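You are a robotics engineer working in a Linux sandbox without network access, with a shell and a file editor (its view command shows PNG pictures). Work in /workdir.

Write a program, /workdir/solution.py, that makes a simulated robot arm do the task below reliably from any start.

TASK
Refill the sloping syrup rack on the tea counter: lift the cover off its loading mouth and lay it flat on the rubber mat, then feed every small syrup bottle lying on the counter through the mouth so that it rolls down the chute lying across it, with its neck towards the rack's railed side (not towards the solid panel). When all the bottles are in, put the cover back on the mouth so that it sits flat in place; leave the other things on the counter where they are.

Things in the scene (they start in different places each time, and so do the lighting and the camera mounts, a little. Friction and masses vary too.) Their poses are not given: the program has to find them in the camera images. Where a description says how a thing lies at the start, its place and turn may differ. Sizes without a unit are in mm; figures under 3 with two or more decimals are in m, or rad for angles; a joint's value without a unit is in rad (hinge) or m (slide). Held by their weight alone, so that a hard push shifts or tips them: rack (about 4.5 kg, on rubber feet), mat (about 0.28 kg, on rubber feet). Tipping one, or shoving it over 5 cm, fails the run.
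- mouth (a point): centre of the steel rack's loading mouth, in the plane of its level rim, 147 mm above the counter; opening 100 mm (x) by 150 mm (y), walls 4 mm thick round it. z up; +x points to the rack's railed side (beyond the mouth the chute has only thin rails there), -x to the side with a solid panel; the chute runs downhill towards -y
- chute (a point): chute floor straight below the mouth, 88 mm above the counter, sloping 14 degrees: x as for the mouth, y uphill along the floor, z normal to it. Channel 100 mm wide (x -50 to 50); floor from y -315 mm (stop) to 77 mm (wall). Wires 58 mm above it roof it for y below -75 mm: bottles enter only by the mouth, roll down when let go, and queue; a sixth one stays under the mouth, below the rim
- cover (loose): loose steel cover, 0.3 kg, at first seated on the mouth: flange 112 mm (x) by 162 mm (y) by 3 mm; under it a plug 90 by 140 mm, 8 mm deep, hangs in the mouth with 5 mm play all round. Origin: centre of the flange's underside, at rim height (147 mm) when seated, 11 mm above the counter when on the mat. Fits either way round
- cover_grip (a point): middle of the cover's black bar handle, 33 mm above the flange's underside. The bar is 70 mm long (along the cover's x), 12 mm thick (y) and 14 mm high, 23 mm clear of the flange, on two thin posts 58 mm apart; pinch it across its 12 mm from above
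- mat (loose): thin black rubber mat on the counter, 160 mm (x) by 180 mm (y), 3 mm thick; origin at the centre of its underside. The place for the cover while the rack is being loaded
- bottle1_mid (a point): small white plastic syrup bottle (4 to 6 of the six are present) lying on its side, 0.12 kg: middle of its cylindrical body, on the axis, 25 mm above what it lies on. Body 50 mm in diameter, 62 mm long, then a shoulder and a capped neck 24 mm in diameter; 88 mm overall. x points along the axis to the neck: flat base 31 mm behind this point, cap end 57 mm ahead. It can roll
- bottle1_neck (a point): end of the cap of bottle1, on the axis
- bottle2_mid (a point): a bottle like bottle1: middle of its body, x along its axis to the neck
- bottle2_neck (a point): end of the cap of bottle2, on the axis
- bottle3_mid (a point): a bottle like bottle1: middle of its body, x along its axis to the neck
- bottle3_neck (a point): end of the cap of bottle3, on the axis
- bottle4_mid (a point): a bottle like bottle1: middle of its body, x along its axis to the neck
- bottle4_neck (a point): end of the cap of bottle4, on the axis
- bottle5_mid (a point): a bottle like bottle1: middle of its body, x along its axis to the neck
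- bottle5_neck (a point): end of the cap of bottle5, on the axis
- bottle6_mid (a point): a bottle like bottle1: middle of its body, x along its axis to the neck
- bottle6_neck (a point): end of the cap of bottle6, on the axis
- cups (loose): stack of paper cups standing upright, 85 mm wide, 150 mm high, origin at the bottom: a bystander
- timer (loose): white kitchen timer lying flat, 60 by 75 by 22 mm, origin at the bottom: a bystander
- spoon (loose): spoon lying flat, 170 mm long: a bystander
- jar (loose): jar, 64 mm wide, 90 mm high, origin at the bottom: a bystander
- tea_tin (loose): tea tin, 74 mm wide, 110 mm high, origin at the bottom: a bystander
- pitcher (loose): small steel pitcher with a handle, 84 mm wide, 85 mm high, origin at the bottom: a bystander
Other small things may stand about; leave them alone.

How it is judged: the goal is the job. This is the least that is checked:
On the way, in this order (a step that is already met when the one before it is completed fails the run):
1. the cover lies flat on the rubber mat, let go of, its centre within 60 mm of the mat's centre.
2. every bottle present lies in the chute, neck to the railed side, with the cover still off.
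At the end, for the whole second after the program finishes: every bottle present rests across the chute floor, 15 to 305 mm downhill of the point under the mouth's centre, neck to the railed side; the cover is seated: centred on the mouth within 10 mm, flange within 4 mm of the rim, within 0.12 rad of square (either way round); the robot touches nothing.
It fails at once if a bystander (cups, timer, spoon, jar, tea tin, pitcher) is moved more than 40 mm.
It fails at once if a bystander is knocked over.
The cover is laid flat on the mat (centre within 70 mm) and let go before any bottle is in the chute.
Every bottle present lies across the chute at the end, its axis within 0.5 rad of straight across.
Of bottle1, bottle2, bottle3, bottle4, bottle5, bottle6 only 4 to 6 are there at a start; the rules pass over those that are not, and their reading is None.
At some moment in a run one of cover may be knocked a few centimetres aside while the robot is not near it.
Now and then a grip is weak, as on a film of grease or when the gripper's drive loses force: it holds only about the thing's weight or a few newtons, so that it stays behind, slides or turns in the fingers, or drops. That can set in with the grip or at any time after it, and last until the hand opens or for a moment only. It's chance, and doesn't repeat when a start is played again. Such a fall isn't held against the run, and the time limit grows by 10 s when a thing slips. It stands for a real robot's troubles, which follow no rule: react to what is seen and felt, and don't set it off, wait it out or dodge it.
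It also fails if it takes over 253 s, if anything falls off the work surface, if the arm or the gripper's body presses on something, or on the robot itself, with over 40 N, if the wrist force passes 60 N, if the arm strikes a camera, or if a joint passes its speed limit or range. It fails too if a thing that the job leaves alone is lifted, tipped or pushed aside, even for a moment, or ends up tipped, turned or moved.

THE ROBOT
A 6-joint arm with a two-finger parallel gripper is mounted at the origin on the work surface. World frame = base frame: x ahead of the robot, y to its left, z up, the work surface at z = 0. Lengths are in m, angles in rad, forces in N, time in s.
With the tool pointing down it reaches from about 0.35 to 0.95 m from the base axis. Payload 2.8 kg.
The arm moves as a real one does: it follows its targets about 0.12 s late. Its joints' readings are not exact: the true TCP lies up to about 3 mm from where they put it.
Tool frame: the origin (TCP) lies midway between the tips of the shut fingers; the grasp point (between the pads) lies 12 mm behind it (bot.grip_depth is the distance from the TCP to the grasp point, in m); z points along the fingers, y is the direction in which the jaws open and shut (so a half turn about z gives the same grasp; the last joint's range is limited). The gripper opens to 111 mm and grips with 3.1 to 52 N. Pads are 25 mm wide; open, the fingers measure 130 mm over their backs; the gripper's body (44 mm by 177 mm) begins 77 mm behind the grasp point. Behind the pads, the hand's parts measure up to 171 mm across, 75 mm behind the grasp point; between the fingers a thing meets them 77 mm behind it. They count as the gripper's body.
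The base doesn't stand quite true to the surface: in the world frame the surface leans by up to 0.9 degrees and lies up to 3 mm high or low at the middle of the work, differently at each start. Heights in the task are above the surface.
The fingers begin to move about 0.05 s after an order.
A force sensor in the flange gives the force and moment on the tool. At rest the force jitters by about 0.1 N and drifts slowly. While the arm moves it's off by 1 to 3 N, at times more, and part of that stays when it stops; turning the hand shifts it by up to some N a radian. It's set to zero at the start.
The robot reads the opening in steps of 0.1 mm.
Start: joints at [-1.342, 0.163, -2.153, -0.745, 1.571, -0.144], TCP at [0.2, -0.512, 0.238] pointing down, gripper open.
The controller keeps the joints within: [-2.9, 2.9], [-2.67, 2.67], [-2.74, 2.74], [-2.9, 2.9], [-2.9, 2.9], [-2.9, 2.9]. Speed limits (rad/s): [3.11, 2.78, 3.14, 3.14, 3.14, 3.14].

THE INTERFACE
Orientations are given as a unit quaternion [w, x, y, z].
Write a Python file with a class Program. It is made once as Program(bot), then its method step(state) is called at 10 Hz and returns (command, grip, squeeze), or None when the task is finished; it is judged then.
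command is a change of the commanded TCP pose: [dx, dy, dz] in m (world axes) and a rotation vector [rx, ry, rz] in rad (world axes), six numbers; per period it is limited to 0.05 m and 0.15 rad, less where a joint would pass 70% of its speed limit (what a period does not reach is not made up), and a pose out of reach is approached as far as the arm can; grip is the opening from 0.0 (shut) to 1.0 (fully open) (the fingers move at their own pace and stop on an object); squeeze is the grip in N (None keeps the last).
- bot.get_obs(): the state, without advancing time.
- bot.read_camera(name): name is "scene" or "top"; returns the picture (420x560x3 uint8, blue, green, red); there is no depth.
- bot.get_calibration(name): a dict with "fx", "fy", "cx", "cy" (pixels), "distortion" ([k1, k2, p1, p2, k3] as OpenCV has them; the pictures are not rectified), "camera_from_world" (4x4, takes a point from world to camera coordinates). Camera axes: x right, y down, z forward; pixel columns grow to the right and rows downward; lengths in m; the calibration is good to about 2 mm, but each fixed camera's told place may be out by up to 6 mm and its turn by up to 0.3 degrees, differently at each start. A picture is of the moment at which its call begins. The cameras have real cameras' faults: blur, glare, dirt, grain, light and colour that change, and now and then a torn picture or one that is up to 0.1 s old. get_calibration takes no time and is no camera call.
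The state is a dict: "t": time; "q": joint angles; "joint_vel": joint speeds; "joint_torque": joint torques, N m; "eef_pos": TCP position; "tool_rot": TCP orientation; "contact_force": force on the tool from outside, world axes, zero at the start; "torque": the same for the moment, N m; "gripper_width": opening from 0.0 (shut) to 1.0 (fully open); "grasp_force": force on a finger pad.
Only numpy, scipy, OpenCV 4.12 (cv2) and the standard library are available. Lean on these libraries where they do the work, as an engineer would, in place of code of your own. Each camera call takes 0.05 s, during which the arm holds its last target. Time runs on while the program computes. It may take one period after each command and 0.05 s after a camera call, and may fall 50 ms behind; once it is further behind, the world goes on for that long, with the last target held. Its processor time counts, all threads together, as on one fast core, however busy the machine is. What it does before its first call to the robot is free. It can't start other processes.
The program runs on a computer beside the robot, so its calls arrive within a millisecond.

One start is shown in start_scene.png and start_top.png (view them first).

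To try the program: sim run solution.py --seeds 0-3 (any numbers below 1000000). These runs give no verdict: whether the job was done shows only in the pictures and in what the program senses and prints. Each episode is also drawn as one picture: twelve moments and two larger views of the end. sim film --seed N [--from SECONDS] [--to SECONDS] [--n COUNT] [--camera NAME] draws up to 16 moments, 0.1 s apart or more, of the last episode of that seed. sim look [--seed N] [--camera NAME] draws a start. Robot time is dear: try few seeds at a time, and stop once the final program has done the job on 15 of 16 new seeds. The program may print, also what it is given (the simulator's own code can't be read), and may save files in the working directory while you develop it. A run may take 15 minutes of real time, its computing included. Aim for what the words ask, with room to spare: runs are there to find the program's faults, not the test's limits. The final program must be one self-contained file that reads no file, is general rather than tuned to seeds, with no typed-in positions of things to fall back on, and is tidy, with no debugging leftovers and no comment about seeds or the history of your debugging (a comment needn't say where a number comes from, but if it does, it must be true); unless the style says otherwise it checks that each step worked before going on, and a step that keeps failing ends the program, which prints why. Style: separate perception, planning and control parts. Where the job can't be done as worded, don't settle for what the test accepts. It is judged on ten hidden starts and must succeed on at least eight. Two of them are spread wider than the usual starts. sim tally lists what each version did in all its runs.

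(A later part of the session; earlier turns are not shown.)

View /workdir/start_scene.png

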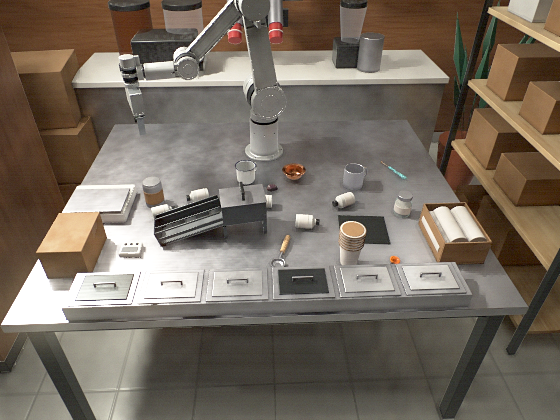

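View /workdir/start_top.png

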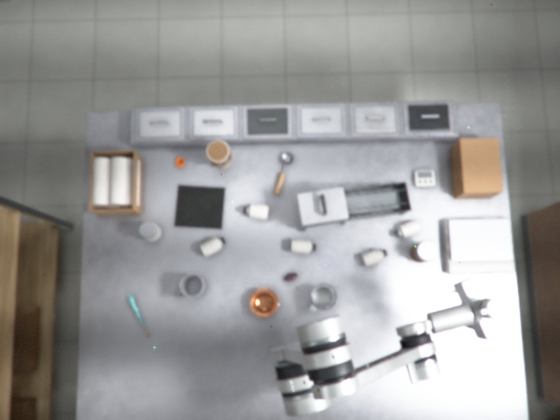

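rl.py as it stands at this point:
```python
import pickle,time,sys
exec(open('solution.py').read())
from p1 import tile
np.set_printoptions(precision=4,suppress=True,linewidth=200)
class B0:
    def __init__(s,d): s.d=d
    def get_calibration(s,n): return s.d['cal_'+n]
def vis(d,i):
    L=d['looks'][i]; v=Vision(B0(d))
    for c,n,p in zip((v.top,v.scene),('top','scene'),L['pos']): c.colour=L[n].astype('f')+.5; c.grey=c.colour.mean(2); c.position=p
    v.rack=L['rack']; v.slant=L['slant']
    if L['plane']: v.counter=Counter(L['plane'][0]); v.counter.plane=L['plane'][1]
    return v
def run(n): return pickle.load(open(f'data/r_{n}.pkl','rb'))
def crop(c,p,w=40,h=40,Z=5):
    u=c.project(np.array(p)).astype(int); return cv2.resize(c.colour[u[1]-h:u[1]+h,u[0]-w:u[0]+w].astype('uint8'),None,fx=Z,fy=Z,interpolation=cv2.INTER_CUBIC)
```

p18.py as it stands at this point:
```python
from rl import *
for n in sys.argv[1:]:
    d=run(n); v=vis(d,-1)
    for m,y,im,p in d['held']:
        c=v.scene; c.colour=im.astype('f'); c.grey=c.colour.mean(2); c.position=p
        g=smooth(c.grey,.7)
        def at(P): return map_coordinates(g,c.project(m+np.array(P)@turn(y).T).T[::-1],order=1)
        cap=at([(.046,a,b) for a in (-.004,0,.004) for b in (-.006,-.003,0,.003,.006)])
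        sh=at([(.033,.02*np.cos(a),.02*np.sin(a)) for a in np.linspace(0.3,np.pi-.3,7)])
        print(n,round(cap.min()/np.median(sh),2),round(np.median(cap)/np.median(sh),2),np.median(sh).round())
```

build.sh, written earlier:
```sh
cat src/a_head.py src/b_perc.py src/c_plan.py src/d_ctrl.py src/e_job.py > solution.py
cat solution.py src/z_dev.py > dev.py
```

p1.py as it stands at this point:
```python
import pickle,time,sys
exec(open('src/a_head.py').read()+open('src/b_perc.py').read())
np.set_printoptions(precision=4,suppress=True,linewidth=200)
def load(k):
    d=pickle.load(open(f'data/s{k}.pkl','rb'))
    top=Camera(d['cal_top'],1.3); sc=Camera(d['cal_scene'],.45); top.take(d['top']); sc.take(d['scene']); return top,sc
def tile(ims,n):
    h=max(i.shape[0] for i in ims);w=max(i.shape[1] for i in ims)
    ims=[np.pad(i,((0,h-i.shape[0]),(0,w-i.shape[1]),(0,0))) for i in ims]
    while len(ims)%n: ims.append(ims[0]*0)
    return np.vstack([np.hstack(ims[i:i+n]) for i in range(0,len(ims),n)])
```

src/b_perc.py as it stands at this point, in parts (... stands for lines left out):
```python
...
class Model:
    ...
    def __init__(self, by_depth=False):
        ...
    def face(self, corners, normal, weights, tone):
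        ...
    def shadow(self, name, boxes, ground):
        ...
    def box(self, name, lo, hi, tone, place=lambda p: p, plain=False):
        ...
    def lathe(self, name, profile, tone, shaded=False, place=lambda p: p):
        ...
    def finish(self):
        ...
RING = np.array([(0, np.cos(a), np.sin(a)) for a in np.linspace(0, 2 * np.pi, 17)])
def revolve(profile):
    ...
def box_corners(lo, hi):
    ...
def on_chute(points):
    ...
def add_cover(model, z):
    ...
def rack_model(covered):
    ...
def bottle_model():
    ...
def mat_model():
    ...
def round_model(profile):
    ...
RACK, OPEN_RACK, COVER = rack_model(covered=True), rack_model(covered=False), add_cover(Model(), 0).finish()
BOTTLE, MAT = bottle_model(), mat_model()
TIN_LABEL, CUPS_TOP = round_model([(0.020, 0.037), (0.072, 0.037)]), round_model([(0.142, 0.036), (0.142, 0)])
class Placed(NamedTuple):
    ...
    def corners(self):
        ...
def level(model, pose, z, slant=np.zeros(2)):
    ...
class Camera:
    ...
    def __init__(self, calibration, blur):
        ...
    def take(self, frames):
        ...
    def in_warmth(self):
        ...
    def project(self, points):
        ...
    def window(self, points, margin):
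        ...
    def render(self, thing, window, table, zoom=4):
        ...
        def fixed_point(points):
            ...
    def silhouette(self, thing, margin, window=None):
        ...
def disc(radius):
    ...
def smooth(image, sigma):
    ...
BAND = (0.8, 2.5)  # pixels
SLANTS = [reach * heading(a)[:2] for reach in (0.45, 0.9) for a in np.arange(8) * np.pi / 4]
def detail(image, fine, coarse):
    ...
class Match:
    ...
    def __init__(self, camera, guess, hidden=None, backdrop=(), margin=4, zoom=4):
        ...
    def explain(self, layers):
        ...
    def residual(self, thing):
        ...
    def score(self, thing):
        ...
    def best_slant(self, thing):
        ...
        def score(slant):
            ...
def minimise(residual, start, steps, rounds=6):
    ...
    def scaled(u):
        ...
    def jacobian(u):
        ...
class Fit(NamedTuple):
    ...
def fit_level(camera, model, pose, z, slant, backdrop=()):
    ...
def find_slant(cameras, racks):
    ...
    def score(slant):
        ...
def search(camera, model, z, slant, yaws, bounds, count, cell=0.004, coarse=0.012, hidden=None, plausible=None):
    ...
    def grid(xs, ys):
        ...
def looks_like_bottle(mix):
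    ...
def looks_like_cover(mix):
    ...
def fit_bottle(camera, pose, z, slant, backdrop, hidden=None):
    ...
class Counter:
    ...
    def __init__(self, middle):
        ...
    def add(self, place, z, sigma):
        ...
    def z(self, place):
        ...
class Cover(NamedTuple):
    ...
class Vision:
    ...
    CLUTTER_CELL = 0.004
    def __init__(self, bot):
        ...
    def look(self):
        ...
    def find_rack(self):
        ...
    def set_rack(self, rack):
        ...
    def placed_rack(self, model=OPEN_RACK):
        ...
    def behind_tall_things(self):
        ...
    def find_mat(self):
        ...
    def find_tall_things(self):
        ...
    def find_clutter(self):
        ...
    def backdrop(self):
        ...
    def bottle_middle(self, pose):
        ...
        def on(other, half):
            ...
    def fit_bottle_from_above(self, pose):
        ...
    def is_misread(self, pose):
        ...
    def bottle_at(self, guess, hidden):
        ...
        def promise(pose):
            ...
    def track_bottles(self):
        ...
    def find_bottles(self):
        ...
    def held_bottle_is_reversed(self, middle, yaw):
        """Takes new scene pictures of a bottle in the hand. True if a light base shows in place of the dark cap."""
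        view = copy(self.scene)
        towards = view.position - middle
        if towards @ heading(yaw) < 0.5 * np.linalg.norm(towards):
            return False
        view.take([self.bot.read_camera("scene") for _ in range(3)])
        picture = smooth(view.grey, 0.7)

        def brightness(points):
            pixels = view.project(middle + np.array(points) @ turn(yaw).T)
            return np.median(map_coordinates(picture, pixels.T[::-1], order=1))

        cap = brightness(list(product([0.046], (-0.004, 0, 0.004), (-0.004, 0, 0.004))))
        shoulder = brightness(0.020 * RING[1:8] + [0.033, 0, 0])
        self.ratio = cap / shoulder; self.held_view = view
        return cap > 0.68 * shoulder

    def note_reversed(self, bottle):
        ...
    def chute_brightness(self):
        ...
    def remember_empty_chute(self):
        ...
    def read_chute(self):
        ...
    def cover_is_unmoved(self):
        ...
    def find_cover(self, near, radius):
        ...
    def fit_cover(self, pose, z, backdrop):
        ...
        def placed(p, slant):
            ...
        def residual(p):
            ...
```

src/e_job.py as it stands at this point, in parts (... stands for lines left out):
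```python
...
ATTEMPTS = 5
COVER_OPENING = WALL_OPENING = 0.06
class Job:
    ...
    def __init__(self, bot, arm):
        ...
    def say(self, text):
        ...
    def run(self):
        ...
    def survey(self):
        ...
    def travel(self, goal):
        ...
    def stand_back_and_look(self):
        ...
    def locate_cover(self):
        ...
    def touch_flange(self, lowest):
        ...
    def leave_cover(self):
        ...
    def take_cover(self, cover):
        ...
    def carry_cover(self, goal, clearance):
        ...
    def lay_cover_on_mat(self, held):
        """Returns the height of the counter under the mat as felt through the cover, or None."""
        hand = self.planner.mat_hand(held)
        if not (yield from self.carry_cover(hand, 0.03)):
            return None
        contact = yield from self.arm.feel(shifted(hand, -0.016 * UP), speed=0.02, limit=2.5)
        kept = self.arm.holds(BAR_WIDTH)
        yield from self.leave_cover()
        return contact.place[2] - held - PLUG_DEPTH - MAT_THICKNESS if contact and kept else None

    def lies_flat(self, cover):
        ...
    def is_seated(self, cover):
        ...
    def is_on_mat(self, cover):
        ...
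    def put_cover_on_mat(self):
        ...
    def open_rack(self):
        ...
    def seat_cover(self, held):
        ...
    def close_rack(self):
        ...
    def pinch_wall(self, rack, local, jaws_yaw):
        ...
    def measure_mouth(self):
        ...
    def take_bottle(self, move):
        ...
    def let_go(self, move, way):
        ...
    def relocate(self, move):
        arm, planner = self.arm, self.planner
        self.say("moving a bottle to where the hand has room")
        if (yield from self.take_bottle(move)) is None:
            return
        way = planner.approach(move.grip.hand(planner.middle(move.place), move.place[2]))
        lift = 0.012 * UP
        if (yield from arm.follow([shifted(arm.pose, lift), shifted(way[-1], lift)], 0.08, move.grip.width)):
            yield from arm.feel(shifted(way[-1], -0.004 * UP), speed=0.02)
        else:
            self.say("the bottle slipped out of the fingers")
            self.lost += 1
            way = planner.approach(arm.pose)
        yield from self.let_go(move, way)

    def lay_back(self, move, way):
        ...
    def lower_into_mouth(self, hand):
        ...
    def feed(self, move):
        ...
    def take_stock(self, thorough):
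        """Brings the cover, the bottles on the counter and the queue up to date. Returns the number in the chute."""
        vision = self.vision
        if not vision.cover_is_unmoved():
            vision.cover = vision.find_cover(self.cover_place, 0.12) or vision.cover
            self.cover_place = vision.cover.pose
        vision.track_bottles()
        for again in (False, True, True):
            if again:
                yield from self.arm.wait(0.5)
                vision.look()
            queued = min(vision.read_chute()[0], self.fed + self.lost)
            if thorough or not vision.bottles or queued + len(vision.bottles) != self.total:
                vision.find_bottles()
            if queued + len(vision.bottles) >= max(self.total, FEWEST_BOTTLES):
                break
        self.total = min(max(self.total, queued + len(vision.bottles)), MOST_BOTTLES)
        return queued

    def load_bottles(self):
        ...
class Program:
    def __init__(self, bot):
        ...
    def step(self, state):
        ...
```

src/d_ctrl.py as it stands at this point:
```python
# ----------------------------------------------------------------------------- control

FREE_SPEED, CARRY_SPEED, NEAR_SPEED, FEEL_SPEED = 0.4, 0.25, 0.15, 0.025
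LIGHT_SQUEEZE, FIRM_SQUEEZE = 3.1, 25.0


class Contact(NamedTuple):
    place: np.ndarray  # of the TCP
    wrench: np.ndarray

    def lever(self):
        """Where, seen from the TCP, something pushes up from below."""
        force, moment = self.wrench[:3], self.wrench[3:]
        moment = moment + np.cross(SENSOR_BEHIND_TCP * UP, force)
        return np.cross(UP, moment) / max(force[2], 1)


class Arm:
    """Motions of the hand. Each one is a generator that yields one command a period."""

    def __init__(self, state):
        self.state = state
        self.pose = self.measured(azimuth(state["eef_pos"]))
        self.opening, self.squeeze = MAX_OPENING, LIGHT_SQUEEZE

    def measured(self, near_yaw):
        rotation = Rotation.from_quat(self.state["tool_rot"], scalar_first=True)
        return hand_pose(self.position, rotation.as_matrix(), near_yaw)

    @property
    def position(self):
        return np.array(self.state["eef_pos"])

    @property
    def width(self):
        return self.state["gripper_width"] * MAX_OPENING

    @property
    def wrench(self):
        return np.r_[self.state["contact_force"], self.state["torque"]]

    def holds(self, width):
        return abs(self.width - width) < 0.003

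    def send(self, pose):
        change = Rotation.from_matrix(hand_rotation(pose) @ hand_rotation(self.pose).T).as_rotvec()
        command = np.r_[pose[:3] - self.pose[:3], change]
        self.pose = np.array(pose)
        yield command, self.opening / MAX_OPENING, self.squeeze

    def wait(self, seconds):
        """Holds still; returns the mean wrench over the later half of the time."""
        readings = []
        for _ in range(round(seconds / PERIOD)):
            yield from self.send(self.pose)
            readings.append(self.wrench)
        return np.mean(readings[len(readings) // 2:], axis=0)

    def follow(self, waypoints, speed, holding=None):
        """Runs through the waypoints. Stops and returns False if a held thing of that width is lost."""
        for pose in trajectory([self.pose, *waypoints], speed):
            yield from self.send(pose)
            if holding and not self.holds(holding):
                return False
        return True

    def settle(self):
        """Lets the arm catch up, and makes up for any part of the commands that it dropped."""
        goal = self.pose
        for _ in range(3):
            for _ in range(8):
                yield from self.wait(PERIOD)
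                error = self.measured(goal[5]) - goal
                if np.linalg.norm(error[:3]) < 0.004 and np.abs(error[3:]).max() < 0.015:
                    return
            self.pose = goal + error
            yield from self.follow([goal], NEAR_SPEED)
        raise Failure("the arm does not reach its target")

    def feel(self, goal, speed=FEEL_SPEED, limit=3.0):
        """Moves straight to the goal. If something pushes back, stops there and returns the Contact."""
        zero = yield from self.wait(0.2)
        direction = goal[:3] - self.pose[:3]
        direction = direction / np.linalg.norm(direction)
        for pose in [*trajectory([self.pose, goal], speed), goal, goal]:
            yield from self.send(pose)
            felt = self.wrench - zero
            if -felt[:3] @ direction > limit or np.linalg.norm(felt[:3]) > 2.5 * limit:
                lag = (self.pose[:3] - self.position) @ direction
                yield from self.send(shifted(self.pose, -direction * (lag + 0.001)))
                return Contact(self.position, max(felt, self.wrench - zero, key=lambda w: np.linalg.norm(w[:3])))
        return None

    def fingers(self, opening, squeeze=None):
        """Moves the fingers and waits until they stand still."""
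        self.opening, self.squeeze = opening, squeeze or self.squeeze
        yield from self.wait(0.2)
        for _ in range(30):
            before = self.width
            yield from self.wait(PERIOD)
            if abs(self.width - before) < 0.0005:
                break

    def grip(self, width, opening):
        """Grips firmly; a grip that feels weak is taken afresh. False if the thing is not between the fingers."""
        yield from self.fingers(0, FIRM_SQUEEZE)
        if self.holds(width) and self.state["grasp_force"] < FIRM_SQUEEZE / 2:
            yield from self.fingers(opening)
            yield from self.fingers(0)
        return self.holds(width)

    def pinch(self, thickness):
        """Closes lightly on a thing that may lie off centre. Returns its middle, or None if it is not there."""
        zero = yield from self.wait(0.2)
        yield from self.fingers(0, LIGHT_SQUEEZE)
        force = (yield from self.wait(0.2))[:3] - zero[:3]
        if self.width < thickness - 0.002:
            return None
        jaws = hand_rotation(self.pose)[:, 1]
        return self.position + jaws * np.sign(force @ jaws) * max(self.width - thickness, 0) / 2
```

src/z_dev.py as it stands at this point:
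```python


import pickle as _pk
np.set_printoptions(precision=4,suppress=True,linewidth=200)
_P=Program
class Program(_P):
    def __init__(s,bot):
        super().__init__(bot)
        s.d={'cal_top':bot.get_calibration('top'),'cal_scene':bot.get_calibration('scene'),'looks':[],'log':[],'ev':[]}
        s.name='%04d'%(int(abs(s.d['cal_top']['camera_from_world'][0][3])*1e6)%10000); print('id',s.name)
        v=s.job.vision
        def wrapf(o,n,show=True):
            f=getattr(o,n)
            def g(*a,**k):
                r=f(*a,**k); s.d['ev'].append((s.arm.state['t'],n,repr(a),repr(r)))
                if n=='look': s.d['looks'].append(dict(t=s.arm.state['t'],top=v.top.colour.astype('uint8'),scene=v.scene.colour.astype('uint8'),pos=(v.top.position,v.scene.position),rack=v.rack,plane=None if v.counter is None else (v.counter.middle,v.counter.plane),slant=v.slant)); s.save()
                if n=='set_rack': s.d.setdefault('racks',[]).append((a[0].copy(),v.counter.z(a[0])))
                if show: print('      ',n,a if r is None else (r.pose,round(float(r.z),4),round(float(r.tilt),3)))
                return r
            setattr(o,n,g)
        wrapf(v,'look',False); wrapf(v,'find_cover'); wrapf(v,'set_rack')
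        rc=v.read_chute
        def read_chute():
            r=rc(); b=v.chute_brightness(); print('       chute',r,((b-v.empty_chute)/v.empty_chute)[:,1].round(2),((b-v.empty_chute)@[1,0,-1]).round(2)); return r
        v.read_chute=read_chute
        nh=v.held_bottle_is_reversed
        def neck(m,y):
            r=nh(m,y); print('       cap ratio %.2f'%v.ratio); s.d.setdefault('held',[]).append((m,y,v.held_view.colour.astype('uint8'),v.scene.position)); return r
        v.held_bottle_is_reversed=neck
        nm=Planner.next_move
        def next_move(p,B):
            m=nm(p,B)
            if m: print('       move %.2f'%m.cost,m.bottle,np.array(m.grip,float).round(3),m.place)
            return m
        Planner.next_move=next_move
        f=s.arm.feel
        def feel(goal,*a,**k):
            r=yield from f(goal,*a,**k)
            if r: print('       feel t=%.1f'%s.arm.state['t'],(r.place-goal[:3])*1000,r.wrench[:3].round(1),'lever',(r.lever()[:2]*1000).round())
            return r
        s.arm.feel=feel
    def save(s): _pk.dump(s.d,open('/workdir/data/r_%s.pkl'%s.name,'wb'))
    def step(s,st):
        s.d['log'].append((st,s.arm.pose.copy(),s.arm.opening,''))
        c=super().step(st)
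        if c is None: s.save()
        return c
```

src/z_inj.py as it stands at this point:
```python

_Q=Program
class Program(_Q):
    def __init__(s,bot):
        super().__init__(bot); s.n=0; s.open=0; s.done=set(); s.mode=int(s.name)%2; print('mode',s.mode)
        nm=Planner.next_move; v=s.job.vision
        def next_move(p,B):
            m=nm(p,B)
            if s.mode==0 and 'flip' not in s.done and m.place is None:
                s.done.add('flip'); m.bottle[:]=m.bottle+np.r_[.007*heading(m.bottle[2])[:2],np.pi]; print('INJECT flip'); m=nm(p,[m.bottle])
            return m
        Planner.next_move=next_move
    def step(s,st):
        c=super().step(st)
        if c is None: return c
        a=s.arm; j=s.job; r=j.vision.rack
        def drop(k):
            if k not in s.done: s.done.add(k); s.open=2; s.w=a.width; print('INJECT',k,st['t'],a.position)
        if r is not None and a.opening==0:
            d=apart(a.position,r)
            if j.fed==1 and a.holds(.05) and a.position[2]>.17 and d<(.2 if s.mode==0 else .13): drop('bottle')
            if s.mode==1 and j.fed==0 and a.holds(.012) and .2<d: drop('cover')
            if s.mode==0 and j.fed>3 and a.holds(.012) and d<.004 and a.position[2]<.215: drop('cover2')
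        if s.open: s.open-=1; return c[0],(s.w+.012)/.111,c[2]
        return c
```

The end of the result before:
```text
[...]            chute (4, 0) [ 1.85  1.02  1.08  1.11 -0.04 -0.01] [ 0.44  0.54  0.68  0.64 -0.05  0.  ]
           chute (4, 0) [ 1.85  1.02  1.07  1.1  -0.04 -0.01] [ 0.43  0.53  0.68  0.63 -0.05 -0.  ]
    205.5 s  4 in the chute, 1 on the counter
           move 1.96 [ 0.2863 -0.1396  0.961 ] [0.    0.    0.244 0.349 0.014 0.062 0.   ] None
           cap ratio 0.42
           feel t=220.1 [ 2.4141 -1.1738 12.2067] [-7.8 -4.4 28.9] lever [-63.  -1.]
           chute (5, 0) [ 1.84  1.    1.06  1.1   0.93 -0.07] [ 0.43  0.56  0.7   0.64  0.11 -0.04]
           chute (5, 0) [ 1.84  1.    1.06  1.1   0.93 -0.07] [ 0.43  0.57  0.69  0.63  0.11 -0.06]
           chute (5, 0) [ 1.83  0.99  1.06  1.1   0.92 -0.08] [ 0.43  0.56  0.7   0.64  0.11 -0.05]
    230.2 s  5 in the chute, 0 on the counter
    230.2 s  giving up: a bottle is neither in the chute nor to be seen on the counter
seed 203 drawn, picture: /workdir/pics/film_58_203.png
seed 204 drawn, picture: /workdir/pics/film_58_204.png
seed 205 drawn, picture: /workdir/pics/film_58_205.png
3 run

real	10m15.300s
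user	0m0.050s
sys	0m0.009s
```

```bash
cd /workdir && export OMP_NUM_THREADS=1 && cat > p18.py <<'E'
from rl import *
T=[]
for n in sys.argv[1:]:
    d=run(n); v=vis(d,-1)
    for m,y,im,p in d['held'][:5]:
        c=v.scene; c.colour=im.astype('f'); c.grey=c.colour.mean(2); c.position=p
        k=crop(c,m,30,30,5)
        u=c.project(m).astype(int)
        for x,col in ((-.031,(255,0,0)),(.046,(0,0,255))):
            q=(c.project(m+x*heading(y))-u+30.5)*5; cv2.circle(k,tuple(q.astype(int)),2,col,-1)
        T.append(k)
cv2.imwrite('data/g.png',tile(T,5))
d=run('9134'); print([round(l['t']) for l in d['looks']])
a=[]
for i in (4,5,len(d['looks'])-1):
    v=vis(d,i); a.append(np.hstack([cv2.resize(c.colour.astype('uint8')[110:340,70:500],None,fx=2.1,fy=2.1,interpolation=cv2.INTER_CUBIC) for c in (v.top,v.scene)]))
cv2.imwrite('data/g1.png',np.vstack(a))
E
python p18.py 4308 9134 5683
```

View /workdir/data/g.png

View /workdir/data/g1.png

```text
[0, 37, 59, 81, 98, 110, 113, 116, 135, 138, 140, 159, 162, 165, 185, 187, 190, 199, 202, 205, 224, 227, 230]
```

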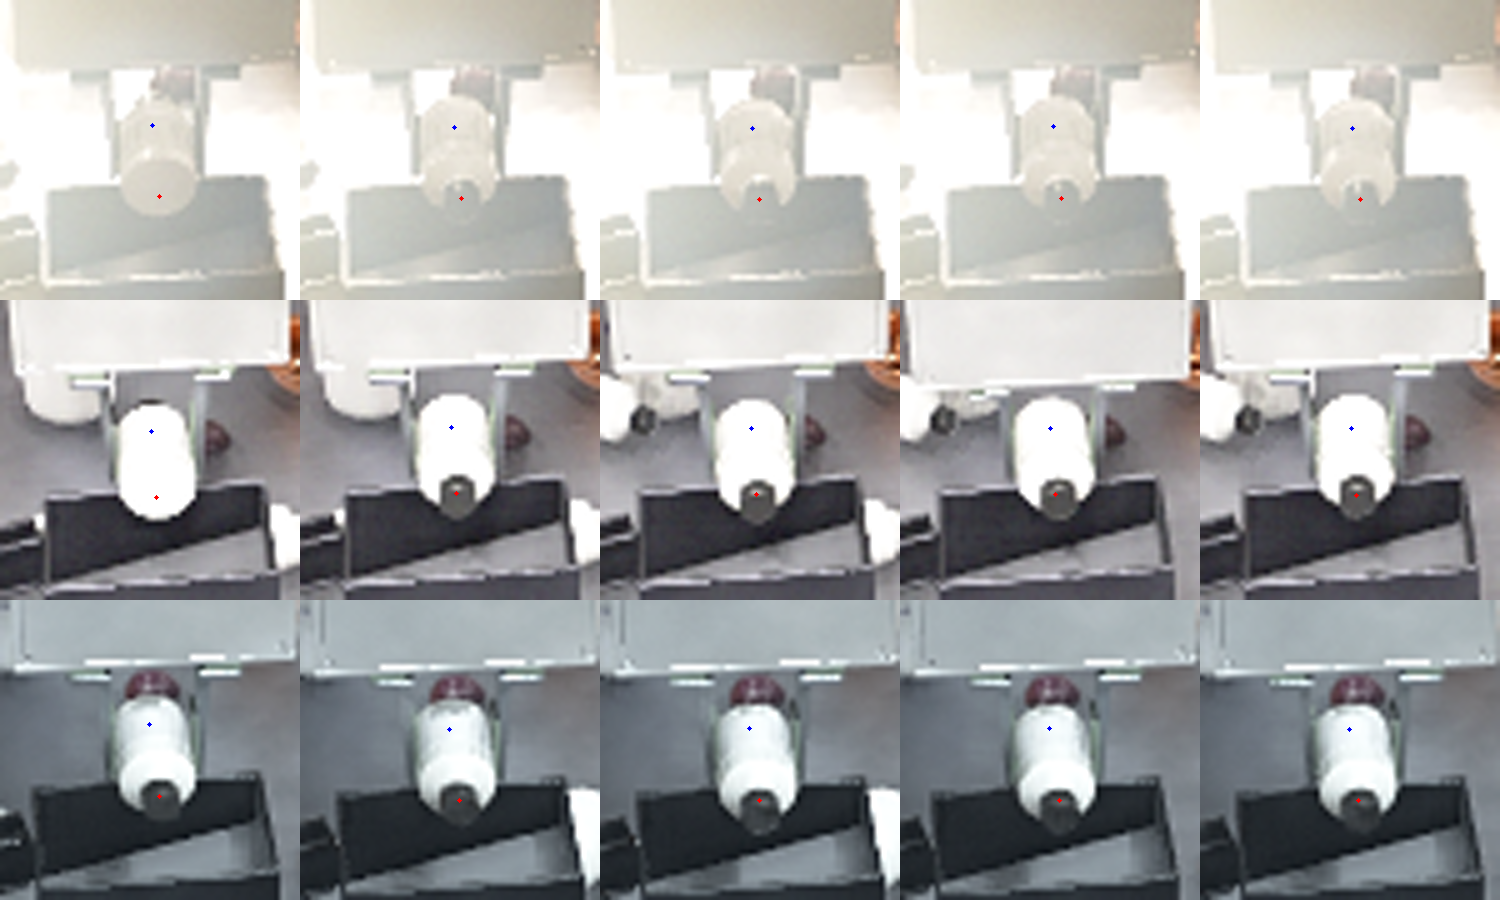

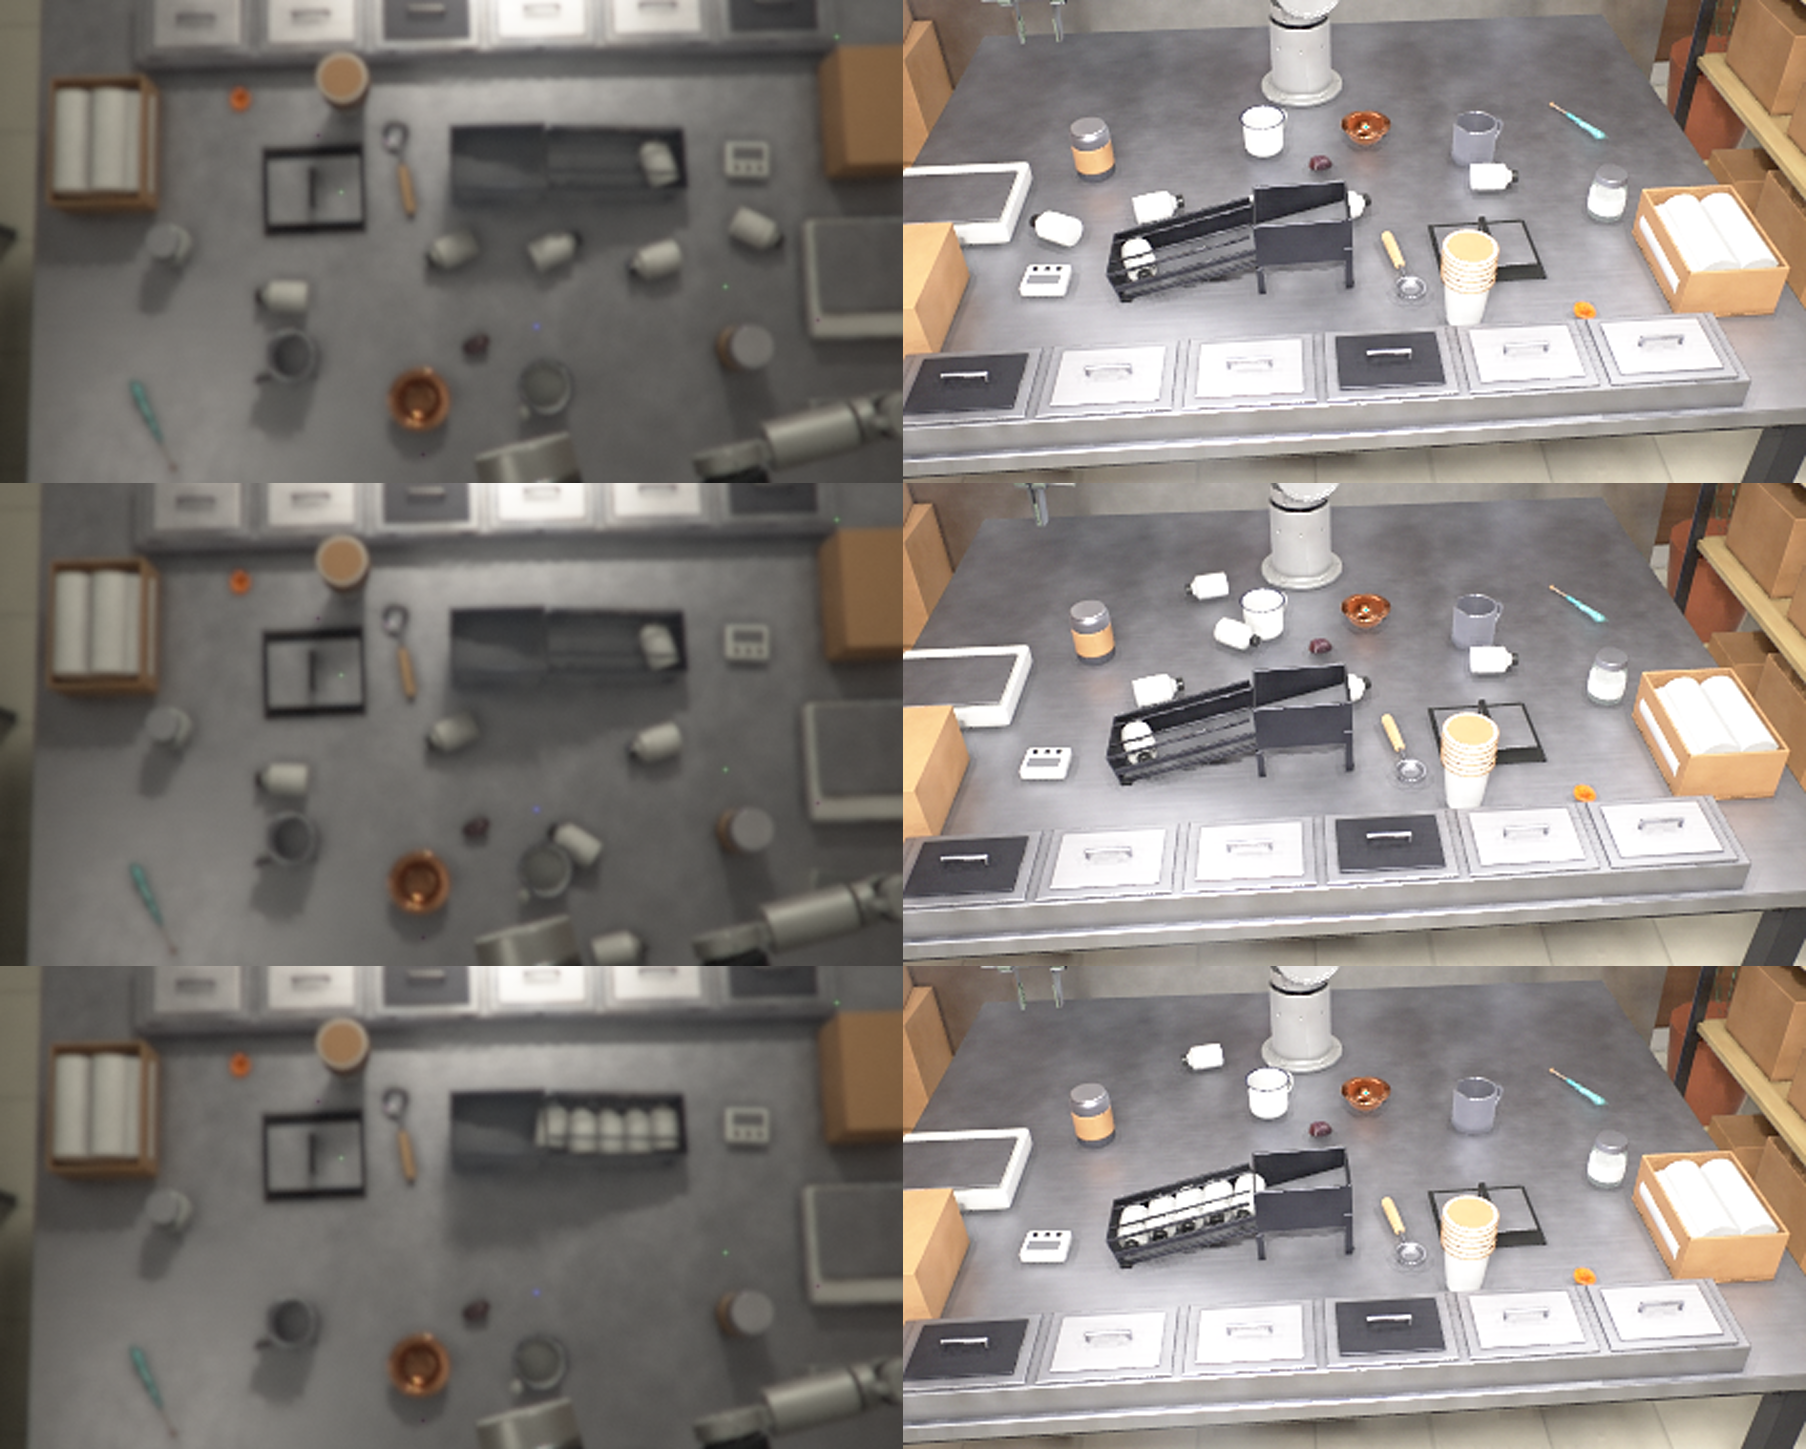

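```bash
cd /workdir && export OMP_NUM_THREADS=1 && python - <<'E'
def sub(f,pairs):
    s=open(f).read()
    for a,b in pairs:
        assert s.count(a)==1,(f,a,s.count(a))
        s=s.replace(a,b)
    open(f,'w').write(s)
sub('src/b_perc.py',[
('''True if a light base shows in place of the dark cap."""''','''True if a light base shows in place of the dark cap.

        Glare lifts the blacks, so both are measured against the darkest part of the rack below them.
        """'''),
("""        self.ratio = cap / shoulder; self.held_view = view
        return cap > 0.68 * shoulder
""","""        left, top, right, bottom = view.window(middle + 0.05 * heading(yaw), 15)
        black = np.percentile(picture[top:bottom, left:right], 5)
        self.ratio = (cap - black) / (shoulder - black); self.contrast = shoulder - black; self.held_view = view
        return shoulder - black > 20 and cap - black > 0.72 * (shoulder - black)
""")])
sub('src/e_job.py',[
("""            if queued + len(vision.bottles) >= max(self.total, FEWEST_BOTTLES):
""","""            if queued + len(vision.bottles) >= max(self.total, FEWEST_BOTTLES) or (vision.bottles and not thorough):
"""),
("-0.004 * UP), speed=0.02)","-0.004 * UP), speed=0.015)"),
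])
sub('src/d_ctrl.py',[("0.4, 0.25, 0.15, 0.025","0.4, 0.25, 0.15, 0.02")])
sub('src/e_job.py',[("-0.016 * UP), speed=0.02, limit=2.5)","-0.016 * UP), limit=2.5)")])
sub('src/z_dev.py',[("'       cap ratio %.2f'%v.ratio","'       cap ratio %.2f %.0f'%(v.ratio,v.contrast)")])
E
sh build.sh; cat > p20.py <<'E'
from rl import *
for n in sys.argv[1:]:
    d=run(n); v=vis(d,-1); o=[]
    for m,y,im,p in d['held']:
        c=v.scene; c.colour=im.astype('f'); c.grey=c.colour.mean(2); c.position=p
        Camera.take=lambda s,f:None; v.bot.read_camera=lambda n:None
        R=[]
        for dd in ((0,0,0),(0,.004,0),(0,-.004,0),(.006,0,0),(-.006,0,0),(0,0,.004),(0,0,-.004)):
            v.held_bottle_is_reversed(m+dd,y); R.append(v.ratio)
        o.append('%.2f(%.2f-%.2f)/%.0f'%(R[0],min(R),max(R),v.contrast))
    print(n,*o)
E
python p20.py 4308 9134 5683 0566 4095 8410
```

```text
4308 0.79(0.70-0.90)/39 0.28(0.27-0.31)/49 0.29(0.26-0.30)/48 0.29(0.27-0.32)/49 0.31(0.28-0.36)/49 0.28(0.27-0.32)/49
9134 1.00(1.00-1.00)/210 0.26(0.23-0.29)/209 0.29(0.21-0.36)/209 0.25(0.18-0.31)/209 0.22(0.20-0.29)/209 0.30(0.23-0.35)/210
5683 0.15(0.15-0.21)/215 0.15(0.13-0.18)/211 0.20(0.16-0.27)/216 0.20(0.17-0.28)/216 0.19(0.15-0.25)/215
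0566 0.04(0.03-0.05)/92 0.03(0.03-0.03)/94
4095 0.24(0.19-0.32)/80 0.29(0.21-0.43)/83 0.15(0.13-0.28)/76 0.16(0.14-0.28)/81 0.21(0.19-0.25)/76 0.20(0.19-0.24)/76
8410 0.12(0.07-0.18)/104 0.07(0.05-0.16)/93 0.09(0.03-0.21)/104 0.12(0.11-0.19)/103 0.16(0.07-0.42)/112
```

```bash
cd /workdir && python - <<'E'
s=open('src/b_perc.py').read()
a="        self.ratio = (cap - black) / (shoulder - black); self.contrast = shoulder - black; self.held_view = view\n"
assert a in s
s=s.replace(a,"").replace("cap - black > 0.72 *","cap - black > 0.68 *")
open('src/b_perc.py','w').write(s)
open('build.sh','w').write('''cat src/a_head.py src/b_perc.py src/c_plan.py src/d_ctrl.py src/e_job.py > solution.py
sed 's/^        return shoulder - black > 20/        self.ratio = (cap - black) \\/ (shoulder - black); self.contrast = shoulder - black; self.held_view = view\\n&/' solution.py | cat - src/z_dev.py > dev.py
cat dev.py src/z_inj.py > inj.py
''')
s=open('src/z_inj.py').read()
s=s.replace("if j.fed==1 and a.holds(.05) and a.position[2]>.17 and d<(.2 if s.mode==0 else .13): drop('bottle')","if j.fed==1 and a.holds(.05) and a.position[2]>.17 and d<.02: drop('bottle')").replace("a.position[2]<.215","a.position[2]<.225")
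open('src/z_inj.py','w').write(s)
E
sh build.sh; diff solution.py dev.py | head -5; awk 'length>120{print FILENAME": "FNR}' solution.py; python -m pyflakes solution.py 2>&1 | head; python - <<'E'
import re,ast
s=open('/workdir/solution.py').read(); t=ast.parse(s)
names={n.name for n in ast.walk(t) if isinstance(n,(ast.FunctionDef,ast.ClassDef))}|{n.id for n in ast.walk(t) if isinstance(n,ast.Name) and isinstance(n.ctx,ast.Store)}|{n.attr for n in ast.walk(t) if isinstance(n,ast.Attribute) and isinstance(n.ctx,ast.Store)}|{a.name for n in ast.walk(t) if isinstance(n,(ast.Import,ast.ImportFrom)) for a in n.names}
print([n for n in names if len(re.findall(r'\b'+n+r'\b',s))<2])
E
(sim run inj.py --seeds 203 > o_inj.txt 2>&1 &) ; time sim run dev.py --seeds 206-207; sleep 20; cat o_inj.txt
```

```text
704a705
>         self.ratio = (cap - black) / (shoulder - black); self.contrast = shoulder - black; self.held_view = view
1633a1635,1681
> 
> 
['numpy', 'Program']
seed 206: ran (189.73 s, 14.73 s of it while the program computed)
  peaks (forces smoothed over 0.04 s; joint_speed as a share of its limit): {'wrist_N': 23.72, 'joint_speed': 0.58}
  printed:
    id 4933
           set_rack (array([ 0.6936, -0.0477,  0.0691]),)
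      4.3 s  found the rack, the mat and 5 bottles
           find_cover (array([ 0.6941, -0.0478,  0.0791]), 0.1456, 0.042)
           feel t=11.3 [ 1.0405  0.215  19.5364] [-2.7  0.  10.9] lever [ 3. 32.]
           feel t=19.4 [ 0.8475 -0.2551 16.478 ] [-5.7 -2.7 14.6] lever [-16. -18.]
     35.6 s  the mouth is 3 mm from where it was seen
           set_rack (array([ 0.6971, -0.0474,  0.0679]),)
           find_cover (array([0.6226, 0.3567, 0.2455]), 0.0077, 0.076)
     38.5 s  the cover lies on the mat
           chute (0, 0) [0. 0. 0. 0. 0. 0.] [0. 0. 0. 0. 0. 0.]
           move 0.00 [ 0.4375 -0.1003 -1.6039] [0.    0.    0.    0.    0.003 0.074 0.   ] None
           cap ratio 0.21 95
           feel t=53.4 [ 1.1986 -0.7226  9.4875] [-3.7 -3.6 15.4] lever [6. 4.]
           find_cover (array([0.6926, 0.3578, 0.3562]), 0.0094, 0.045)
           chute (1, 0) [ 2.29 -0.09 -0.01 -0.01 -0.01 -0.01] [ 0.8  -0.06  0.    0.01  0.01 -0.01]
     57.0 s  1 in the chute, 5 on the counter
     57.0 s  the cover has been knocked aside
           find_cover (array([0.6927, 0.3578, 0.3559]), 0.0094, 0.046)
           feel t=66.1 [ 0.8921 -0.1508 21.0381] [-5.4 -2.2  9.8] lever [ 27. -39.]
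           feel t=73.4 [ 1.3369  0.5391 15.5957] [-8.3 -2.8 21.2] lever [-7. -6.]
           find_cover (array([0.6253, 0.3576, 0.2515]), 0.0077, 0.079)
     78.0 s  the cover lies on the mat
           chute (1, 0) [ 2.28 -0.1  -0.01 -0.01 -0.   -0.01] [ 0.79 -0.06  0.    0.01  0.01 -0.01]
     78.0 s  1 in the chute, 4 on the counter
           move 0.00 [ 0.479  -0.2236 -0.8111] [0.    0.    0.    0.    0.003 0.074 0.   ] None
           cap ratio 0.23 100
           feel t=91.7 [ 1.4934 -0.9016  7.6486] [-5.2 -3.9 18.2] lever [-4. -1.]
           chute (2, 0) [ 2.27  0.57  0.14 -0.02  0.   -0.02] [ 0.78  0.76  0.05  0.02  0.01 -0.  ]
     95.4 s  2 in the chute, 4 on the counter
           move 0.00 [ 0.5502 -0.3864 -1.4616] [0.    0.    0.    0.    0.003 0.074 0.   ] None
           cap ratio 0.27 95
           feel t=110.1 [ 2.256  -0.3845  6.4741] [-6.8 -3.2 23.6] lever [10. -4.]
           chute (3, 0) [ 2.25  0.92  0.93 -0.11 -0.01 -0.02] [ 0.81  0.79  0.86 -0.03  0.01 -0.01]
    113.8 s  3 in the chute, 3 on the counter
           move 0.00 [ 0.4772  0.0397 -0.1714] [0.    0.    0.    0.    0.003 0.074 0.   ] None
           cap ratio 0.21 96
           feel t=126.5 [ 2.131  -0.9638  8.7036] [-6.5 -4.5 23.1] lever [ 4. -4.]
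           chute (4, 0) [ 2.23  0.9   0.93  0.93 -0.08 -0.03] [ 0.79  0.78  0.86  0.79 -0.04 -0.  ]
    130.1 s  4 in the chute, 2 on the counter
           move 0.00 [0.5218 0.1685 0.1462] [0.    0.    0.    0.    0.003 0.074 0.   ] None
           cap ratio 0.28 102
           feel t=143.3 [ 1.903  -0.9315  8.332 ] [-5.9 -5.2 22.8] lever [-4.  4.]
           chute (5, 0) [ 2.22  0.89  0.92  0.92  0.83 -0.1 ] [ 0.79  0.77  0.84  0.76  0.64 -0.06]
    146.9 s  5 in the chute, 1 on the counter
           move 0.20 [ 0.4447 -0.3833  1.4711] [0.    0.    0.    0.    0.003 0.074 0.   ] None
           cap ratio 0.30 92
           feel t=159.9 [ 1.5941 -1.029   7.7839] [-3.7 -3.4 19.1] lever [-6. -6.]
           chute (6, 0) [2.2  0.88 0.91 0.92 0.83 0.97] [0.79 0.77 0.84 0.76 0.65 0.78]
    163.6 s  6 in the chute, 0 on the counter
           chute (6, 0) [2.2  0.88 0.91 0.92 0.83 0.97] [0.79 0.77 0.84 0.76 0.65 0.78]
           find_cover (array([0.6253, 0.3575, 0.2522]), 0.008, 0.071)
           feel t=173.6 [ 0.9695 -0.0102 21.1943] [-7.6 -1.3 12.8] lever [ 14. -47.]
           feel t=181.5 [ 1.1548 -0.4876  7.2401] [-6.2  1.  16.1] lever [23. 20.]
           feel t=183.8 [ 1.4236 -0.5674  9.0062] [-14.7   3.5  18.8] lever [ 9. 32.]
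           find_cover (array([ 0.6996, -0.0464,  0.0817]), 0.1445, 0.075)
    187.0 s  done: 6 bottles are in the rack and the cover is seated
seed 207: ran (156.77 s, 12.07 s of it while the program computed)
  peaks (forces smoothed over 0.04 s; joint_speed as a share of its limit): {'wrist_N': 32.27, 'joint_speed': 0.57}
  printed:
    id 4904
           set_rack (array([ 0.6546, -0.0337,  0.1446]),)
      4.2 s  found the rack, the mat and 4 bottles
           find_cover (array([ 0.6543, -0.0333,  0.1433]), 0.1469, 0.047)
           feel t=11.3 [ 1.8215 -0.1273 19.1221] [-3.9  0.6 18.1] lever [-13.  34.]
           feel t=19.4 [-1.019  -0.596  19.1854] [-9.1 -5.  21.2] lever [ 1. -4.]
     35.5 s  the mouth is 4 mm from where it was seen
           set_rack (array([ 0.6583, -0.0347,  0.1543]),)
           find_cover (array([ 0.4984,  0.3218, -0.0031]), 0.0152, 0.022)
           feel t=46.7 [ 1.3861  0.1353 17.2169] [-10.6  -7.6  29.9] lever [-9.  2.]
           feel t=53.9 [-0.9735 -0.4719 15.4088] [-8.5 -6.  21.1] lever [ 5. -2.]
           find_cover (array([ 0.5024,  0.3925, -0.0025]), 0.0136, 0.014)
     58.5 s  the cover lies on the mat
           chute (0, 0) [0. 0. 0. 0. 0. 0.] [0. 0. 0. 0. 0. 0.]
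           move 0.00 [ 0.3905  0.1943 -0.5621] [0.    0.    0.    0.    0.003 0.074 0.   ] None
           cap ratio 0.17 217
           feel t=74.3 [ 2.3487 -1.0286  5.5959] [-6.  -5.  26.7] lever [-5.  7.]
           chute (1, 0) [ 1.74 -0.07  0.    0.    0.    0.01] [ 0.47 -0.08  0.01  0.   -0.01 -0.01]
     77.9 s  1 in the chute, 3 on the counter
           move 0.00 [0.3293 0.3407 0.1193] [0.    0.    0.    0.    0.003 0.074 0.   ] None
           cap ratio 0.26 217
           feel t=92.4 [ 2.036  -1.126   9.8485] [-3.7 -4.2 21.4] lever [12.  9.]
           chute (2, 0) [ 1.76  0.86 -0.11 -0.    0.    0.  ] [ 0.48  0.29 -0.05  0.01 -0.   -0.  ]
     96.0 s  2 in the chute, 2 on the counter
           move 0.00 [ 0.4198 -0.4166 -0.1267] [0.    0.    0.    0.    0.003 0.074 0.   ] None
           cap ratio 0.15 218
           feel t=108.9 [ 1.456  -0.7773  2.7286] [-4.8 -3.2 18.6] lever [-3. -3.]
           chute (3, 0) [ 1.76  0.86  0.73 -0.08  0.    0.  ] [ 0.48  0.29  0.3  -0.07  0.   -0.01]
    112.5 s  3 in the chute, 1 on the counter
           move 1.02 [ 0.5567 -0.2019 -1.1951] [0.    0.    0.244 0.175 0.014 0.062 0.   ] None
           cap ratio 0.18 218
           feel t=126.0 [ 2.3708 -0.9908  7.5804] [-6.6 -3.7 25.2] lever [-39.  -9.]
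           chute (4, 0) [ 1.76  0.86  0.75  0.89 -0.07 -0.  ] [ 0.48  0.27  0.27  0.35 -0.08  0.  ]
    129.6 s  4 in the chute, 0 on the counter
           chute (4, 0) [ 1.76  0.86  0.75  0.89 -0.07 -0.  ] [ 0.48  0.27  0.27  0.35 -0.08  0.  ]
           find_cover (array([ 0.5025,  0.3926, -0.0022]), 0.0131, 0.012)
           feel t=140.5 [ 0.7148  0.0409 19.4693] [-10.6  -5.5  20.4] lever [ -2. -10.]
           feel t=148.6 [ 1.0397 -0.934   6.9952] [-3.3 -0.3 13.5] lever [ 6. 34.]
           feel t=150.9 [ 1.7682 -1.0336  8.8791] [-3.7  1.5 17.2] lever [-14.  24.]
           find_cover (array([ 0.6564, -0.0359,  0.1557]), 0.1464, 0.011)
    154.1 s  done: 4 bottles are in the rack and the cover is seated
seed 206 drawn, picture: /workdir/pics/film_61_206.png
seed 207 drawn, picture: /workdir/pics/film_61_207.png
2 run
seed 203: stopped at 182.27 s: the force at the wrist passed 60 N (182.27 s, 14.49 s of it while the program computed)
  peaks (forces smoothed over 0.04 s; joint_speed as a share of its limit): {'wrist_N': 60.28, 'joint_speed': 0.6}
  printed:
    id 4308
    mode 0
           set_rack (array([0.6748, 0.012 , 0.0364]),)
      4.1 s  found the rack, the mat and 4 bottles
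           find_cover (array([0.6752, 0.0127, 0.0543]), 0.1483, 0.011)
           feel t=11.2 [ 1.1773  0.0002 19.8443] [-2.5 -0.3 12.2] lever [-6. 41.]
           feel t=19.3 [-0.1424 -0.5152 13.2574] [-1.6 -3.4  6.3] lever [14. 24.]
     35.5 s  the mouth is 3 mm from where it was seen
           set_rack (array([0.6759, 0.0092, 0.0377]),)
           find_cover (array([ 0.5064,  0.3949, -0.3808]), 0.0114, 0.057)
           feel t=47.2 [ 1.2503  0.2659 18.5141] [-9.2 -3.  23.4] lever [-20. -30.]
           feel t=54.5 [ 1.94    0.2679 16.0098] [-12.5  -6.8  34.4] lever [-1. -0.]
           find_cover (array([ 0.471 ,  0.3443, -0.3594]), 0.013, 0.054)
     59.0 s  the cover lies on the mat
           chute (0, 0) [0. 0. 0. 0. 0. 0.] [0. 0. 0. 0. 0. 0.]
           move 0.00 [ 0.4741 -0.3567  0.9359] [0.    0.    0.    0.    0.003 0.074 0.   ] None
    INJECT flip
           move 0.00 [ 0.4782 -0.3511  4.0775] [0.    0.    0.    0.    0.003 0.074 0.   ] None
           cap ratio 0.79 46
     71.2 s  the bottle in the hand is the wrong way round
     71.2 s  laying the bottle back
           feel t=78.5 [ 1.2605 -1.7527  2.9739] [-2.8  3.6 17.2] lever [ 1. -6.]
           chute (0, 0) [-0.05 -0.02 -0.02 -0.02 -0.02 -0.03] [ 0.   -0.   -0.    0.    0.01 -0.  ]
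     81.8 s  0 in the chute, 4 on the counter
           move 0.00 [ 0.4762 -0.3589  0.932 ] [0.    0.    0.    0.    0.003 0.074 0.   ] None
           cap ratio 0.28 51
           feel t=97.8 [ 2.2926 -0.3386  5.8807] [-6.6 -6.  25.2] lever [0. 3.]
           chute (1, 0) [ 2.38 -0.11 -0.01 -0.02 -0.02 -0.03] [ 0.46 -0.06 -0.   -0.    0.   -0.01]
    101.5 s  1 in the chute, 3 on the counter
           move 0.11 [ 0.4219 -0.149   0.8104] [0.    0.    0.122 0.    0.003 0.074 0.   ] None
    INJECT bottle 109.7333 [0.6629 0.0069 0.1914]
           cap ratio 0.76 77
    109.8 s  the bottle in the hand is the wrong way round
    109.8 s  laying the bottle back
           chute (2, 0) [ 2.45  1.32 -0.12 -0.01 -0.02 -0.02] [ 0.42  0.83 -0.04  0.01  0.01 -0.  ]
    120.1 s  2 in the chute, 2 on the counter
           move 0.46 [ 0.4302 -0.4469 -0.6497] [ 0.     0.    -0.244  0.     0.003  0.062  0.   ] None
           cap ratio 0.28 50
           feel t=133.1 [ 2.1034 -0.5059 10.3409] [-6.2 -6.9 24.4] lever [-7. 12.]
           chute (3, 0) [ 2.4   1.34  1.15 -0.07 -0.01 -0.02] [ 0.44  0.79  0.77 -0.04  0.   -0.  ]
    136.8 s  3 in the chute, 1 on the counter
           move 0.61 [0.5427 0.0294 1.9816] [ 0.     0.    -0.244  0.     0.014  0.074  0.   ] None
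           cap ratio 0.50 50
           feel t=150.6 [ 1.8241 -1.2991  9.9809] [-5.1 -4.2 20.6] lever [5. 9.]
           chute (4, 0) [ 2.34  1.28  1.2   1.13 -0.1  -0.03] [ 0.43  0.8   0.78  0.58 -0.05  0.  ]
    154.3 s  4 in the chute, 0 on the counter
           chute (4, 0) [ 2.34  1.28  1.2   1.13 -0.1  -0.03] [ 0.43  0.8   0.78  0.58 -0.05  0.  ]
           find_cover (array([ 0.471 ,  0.3443, -0.359 ]), 0.013, 0.054)
           feel t=164.5 [ 1.2022  0.1131 16.8752] [-11.7  -6.9  29.8] lever [-10. -32.]
           feel t=172.2 [ 1.3631 -0.4508  7.4381] [-3.2 -0.6 13.3] lever [ 8. 40.]
           feel t=174.5 [ 1.7154 -0.4673  8.9865] [-3.3 -0.5 16.1] lever [-2. 41.]
           find_cover (array([ 0.7022, -0.0044,  0.0292]), 0.0267, 0.153)
    177.8 s  the cover is not seated yet
seed 203 drawn, picture: /workdir/pics/film_60_203.png
1 run

real	5m58.069s
user	0m0.034s
sys	0m0.017s
```

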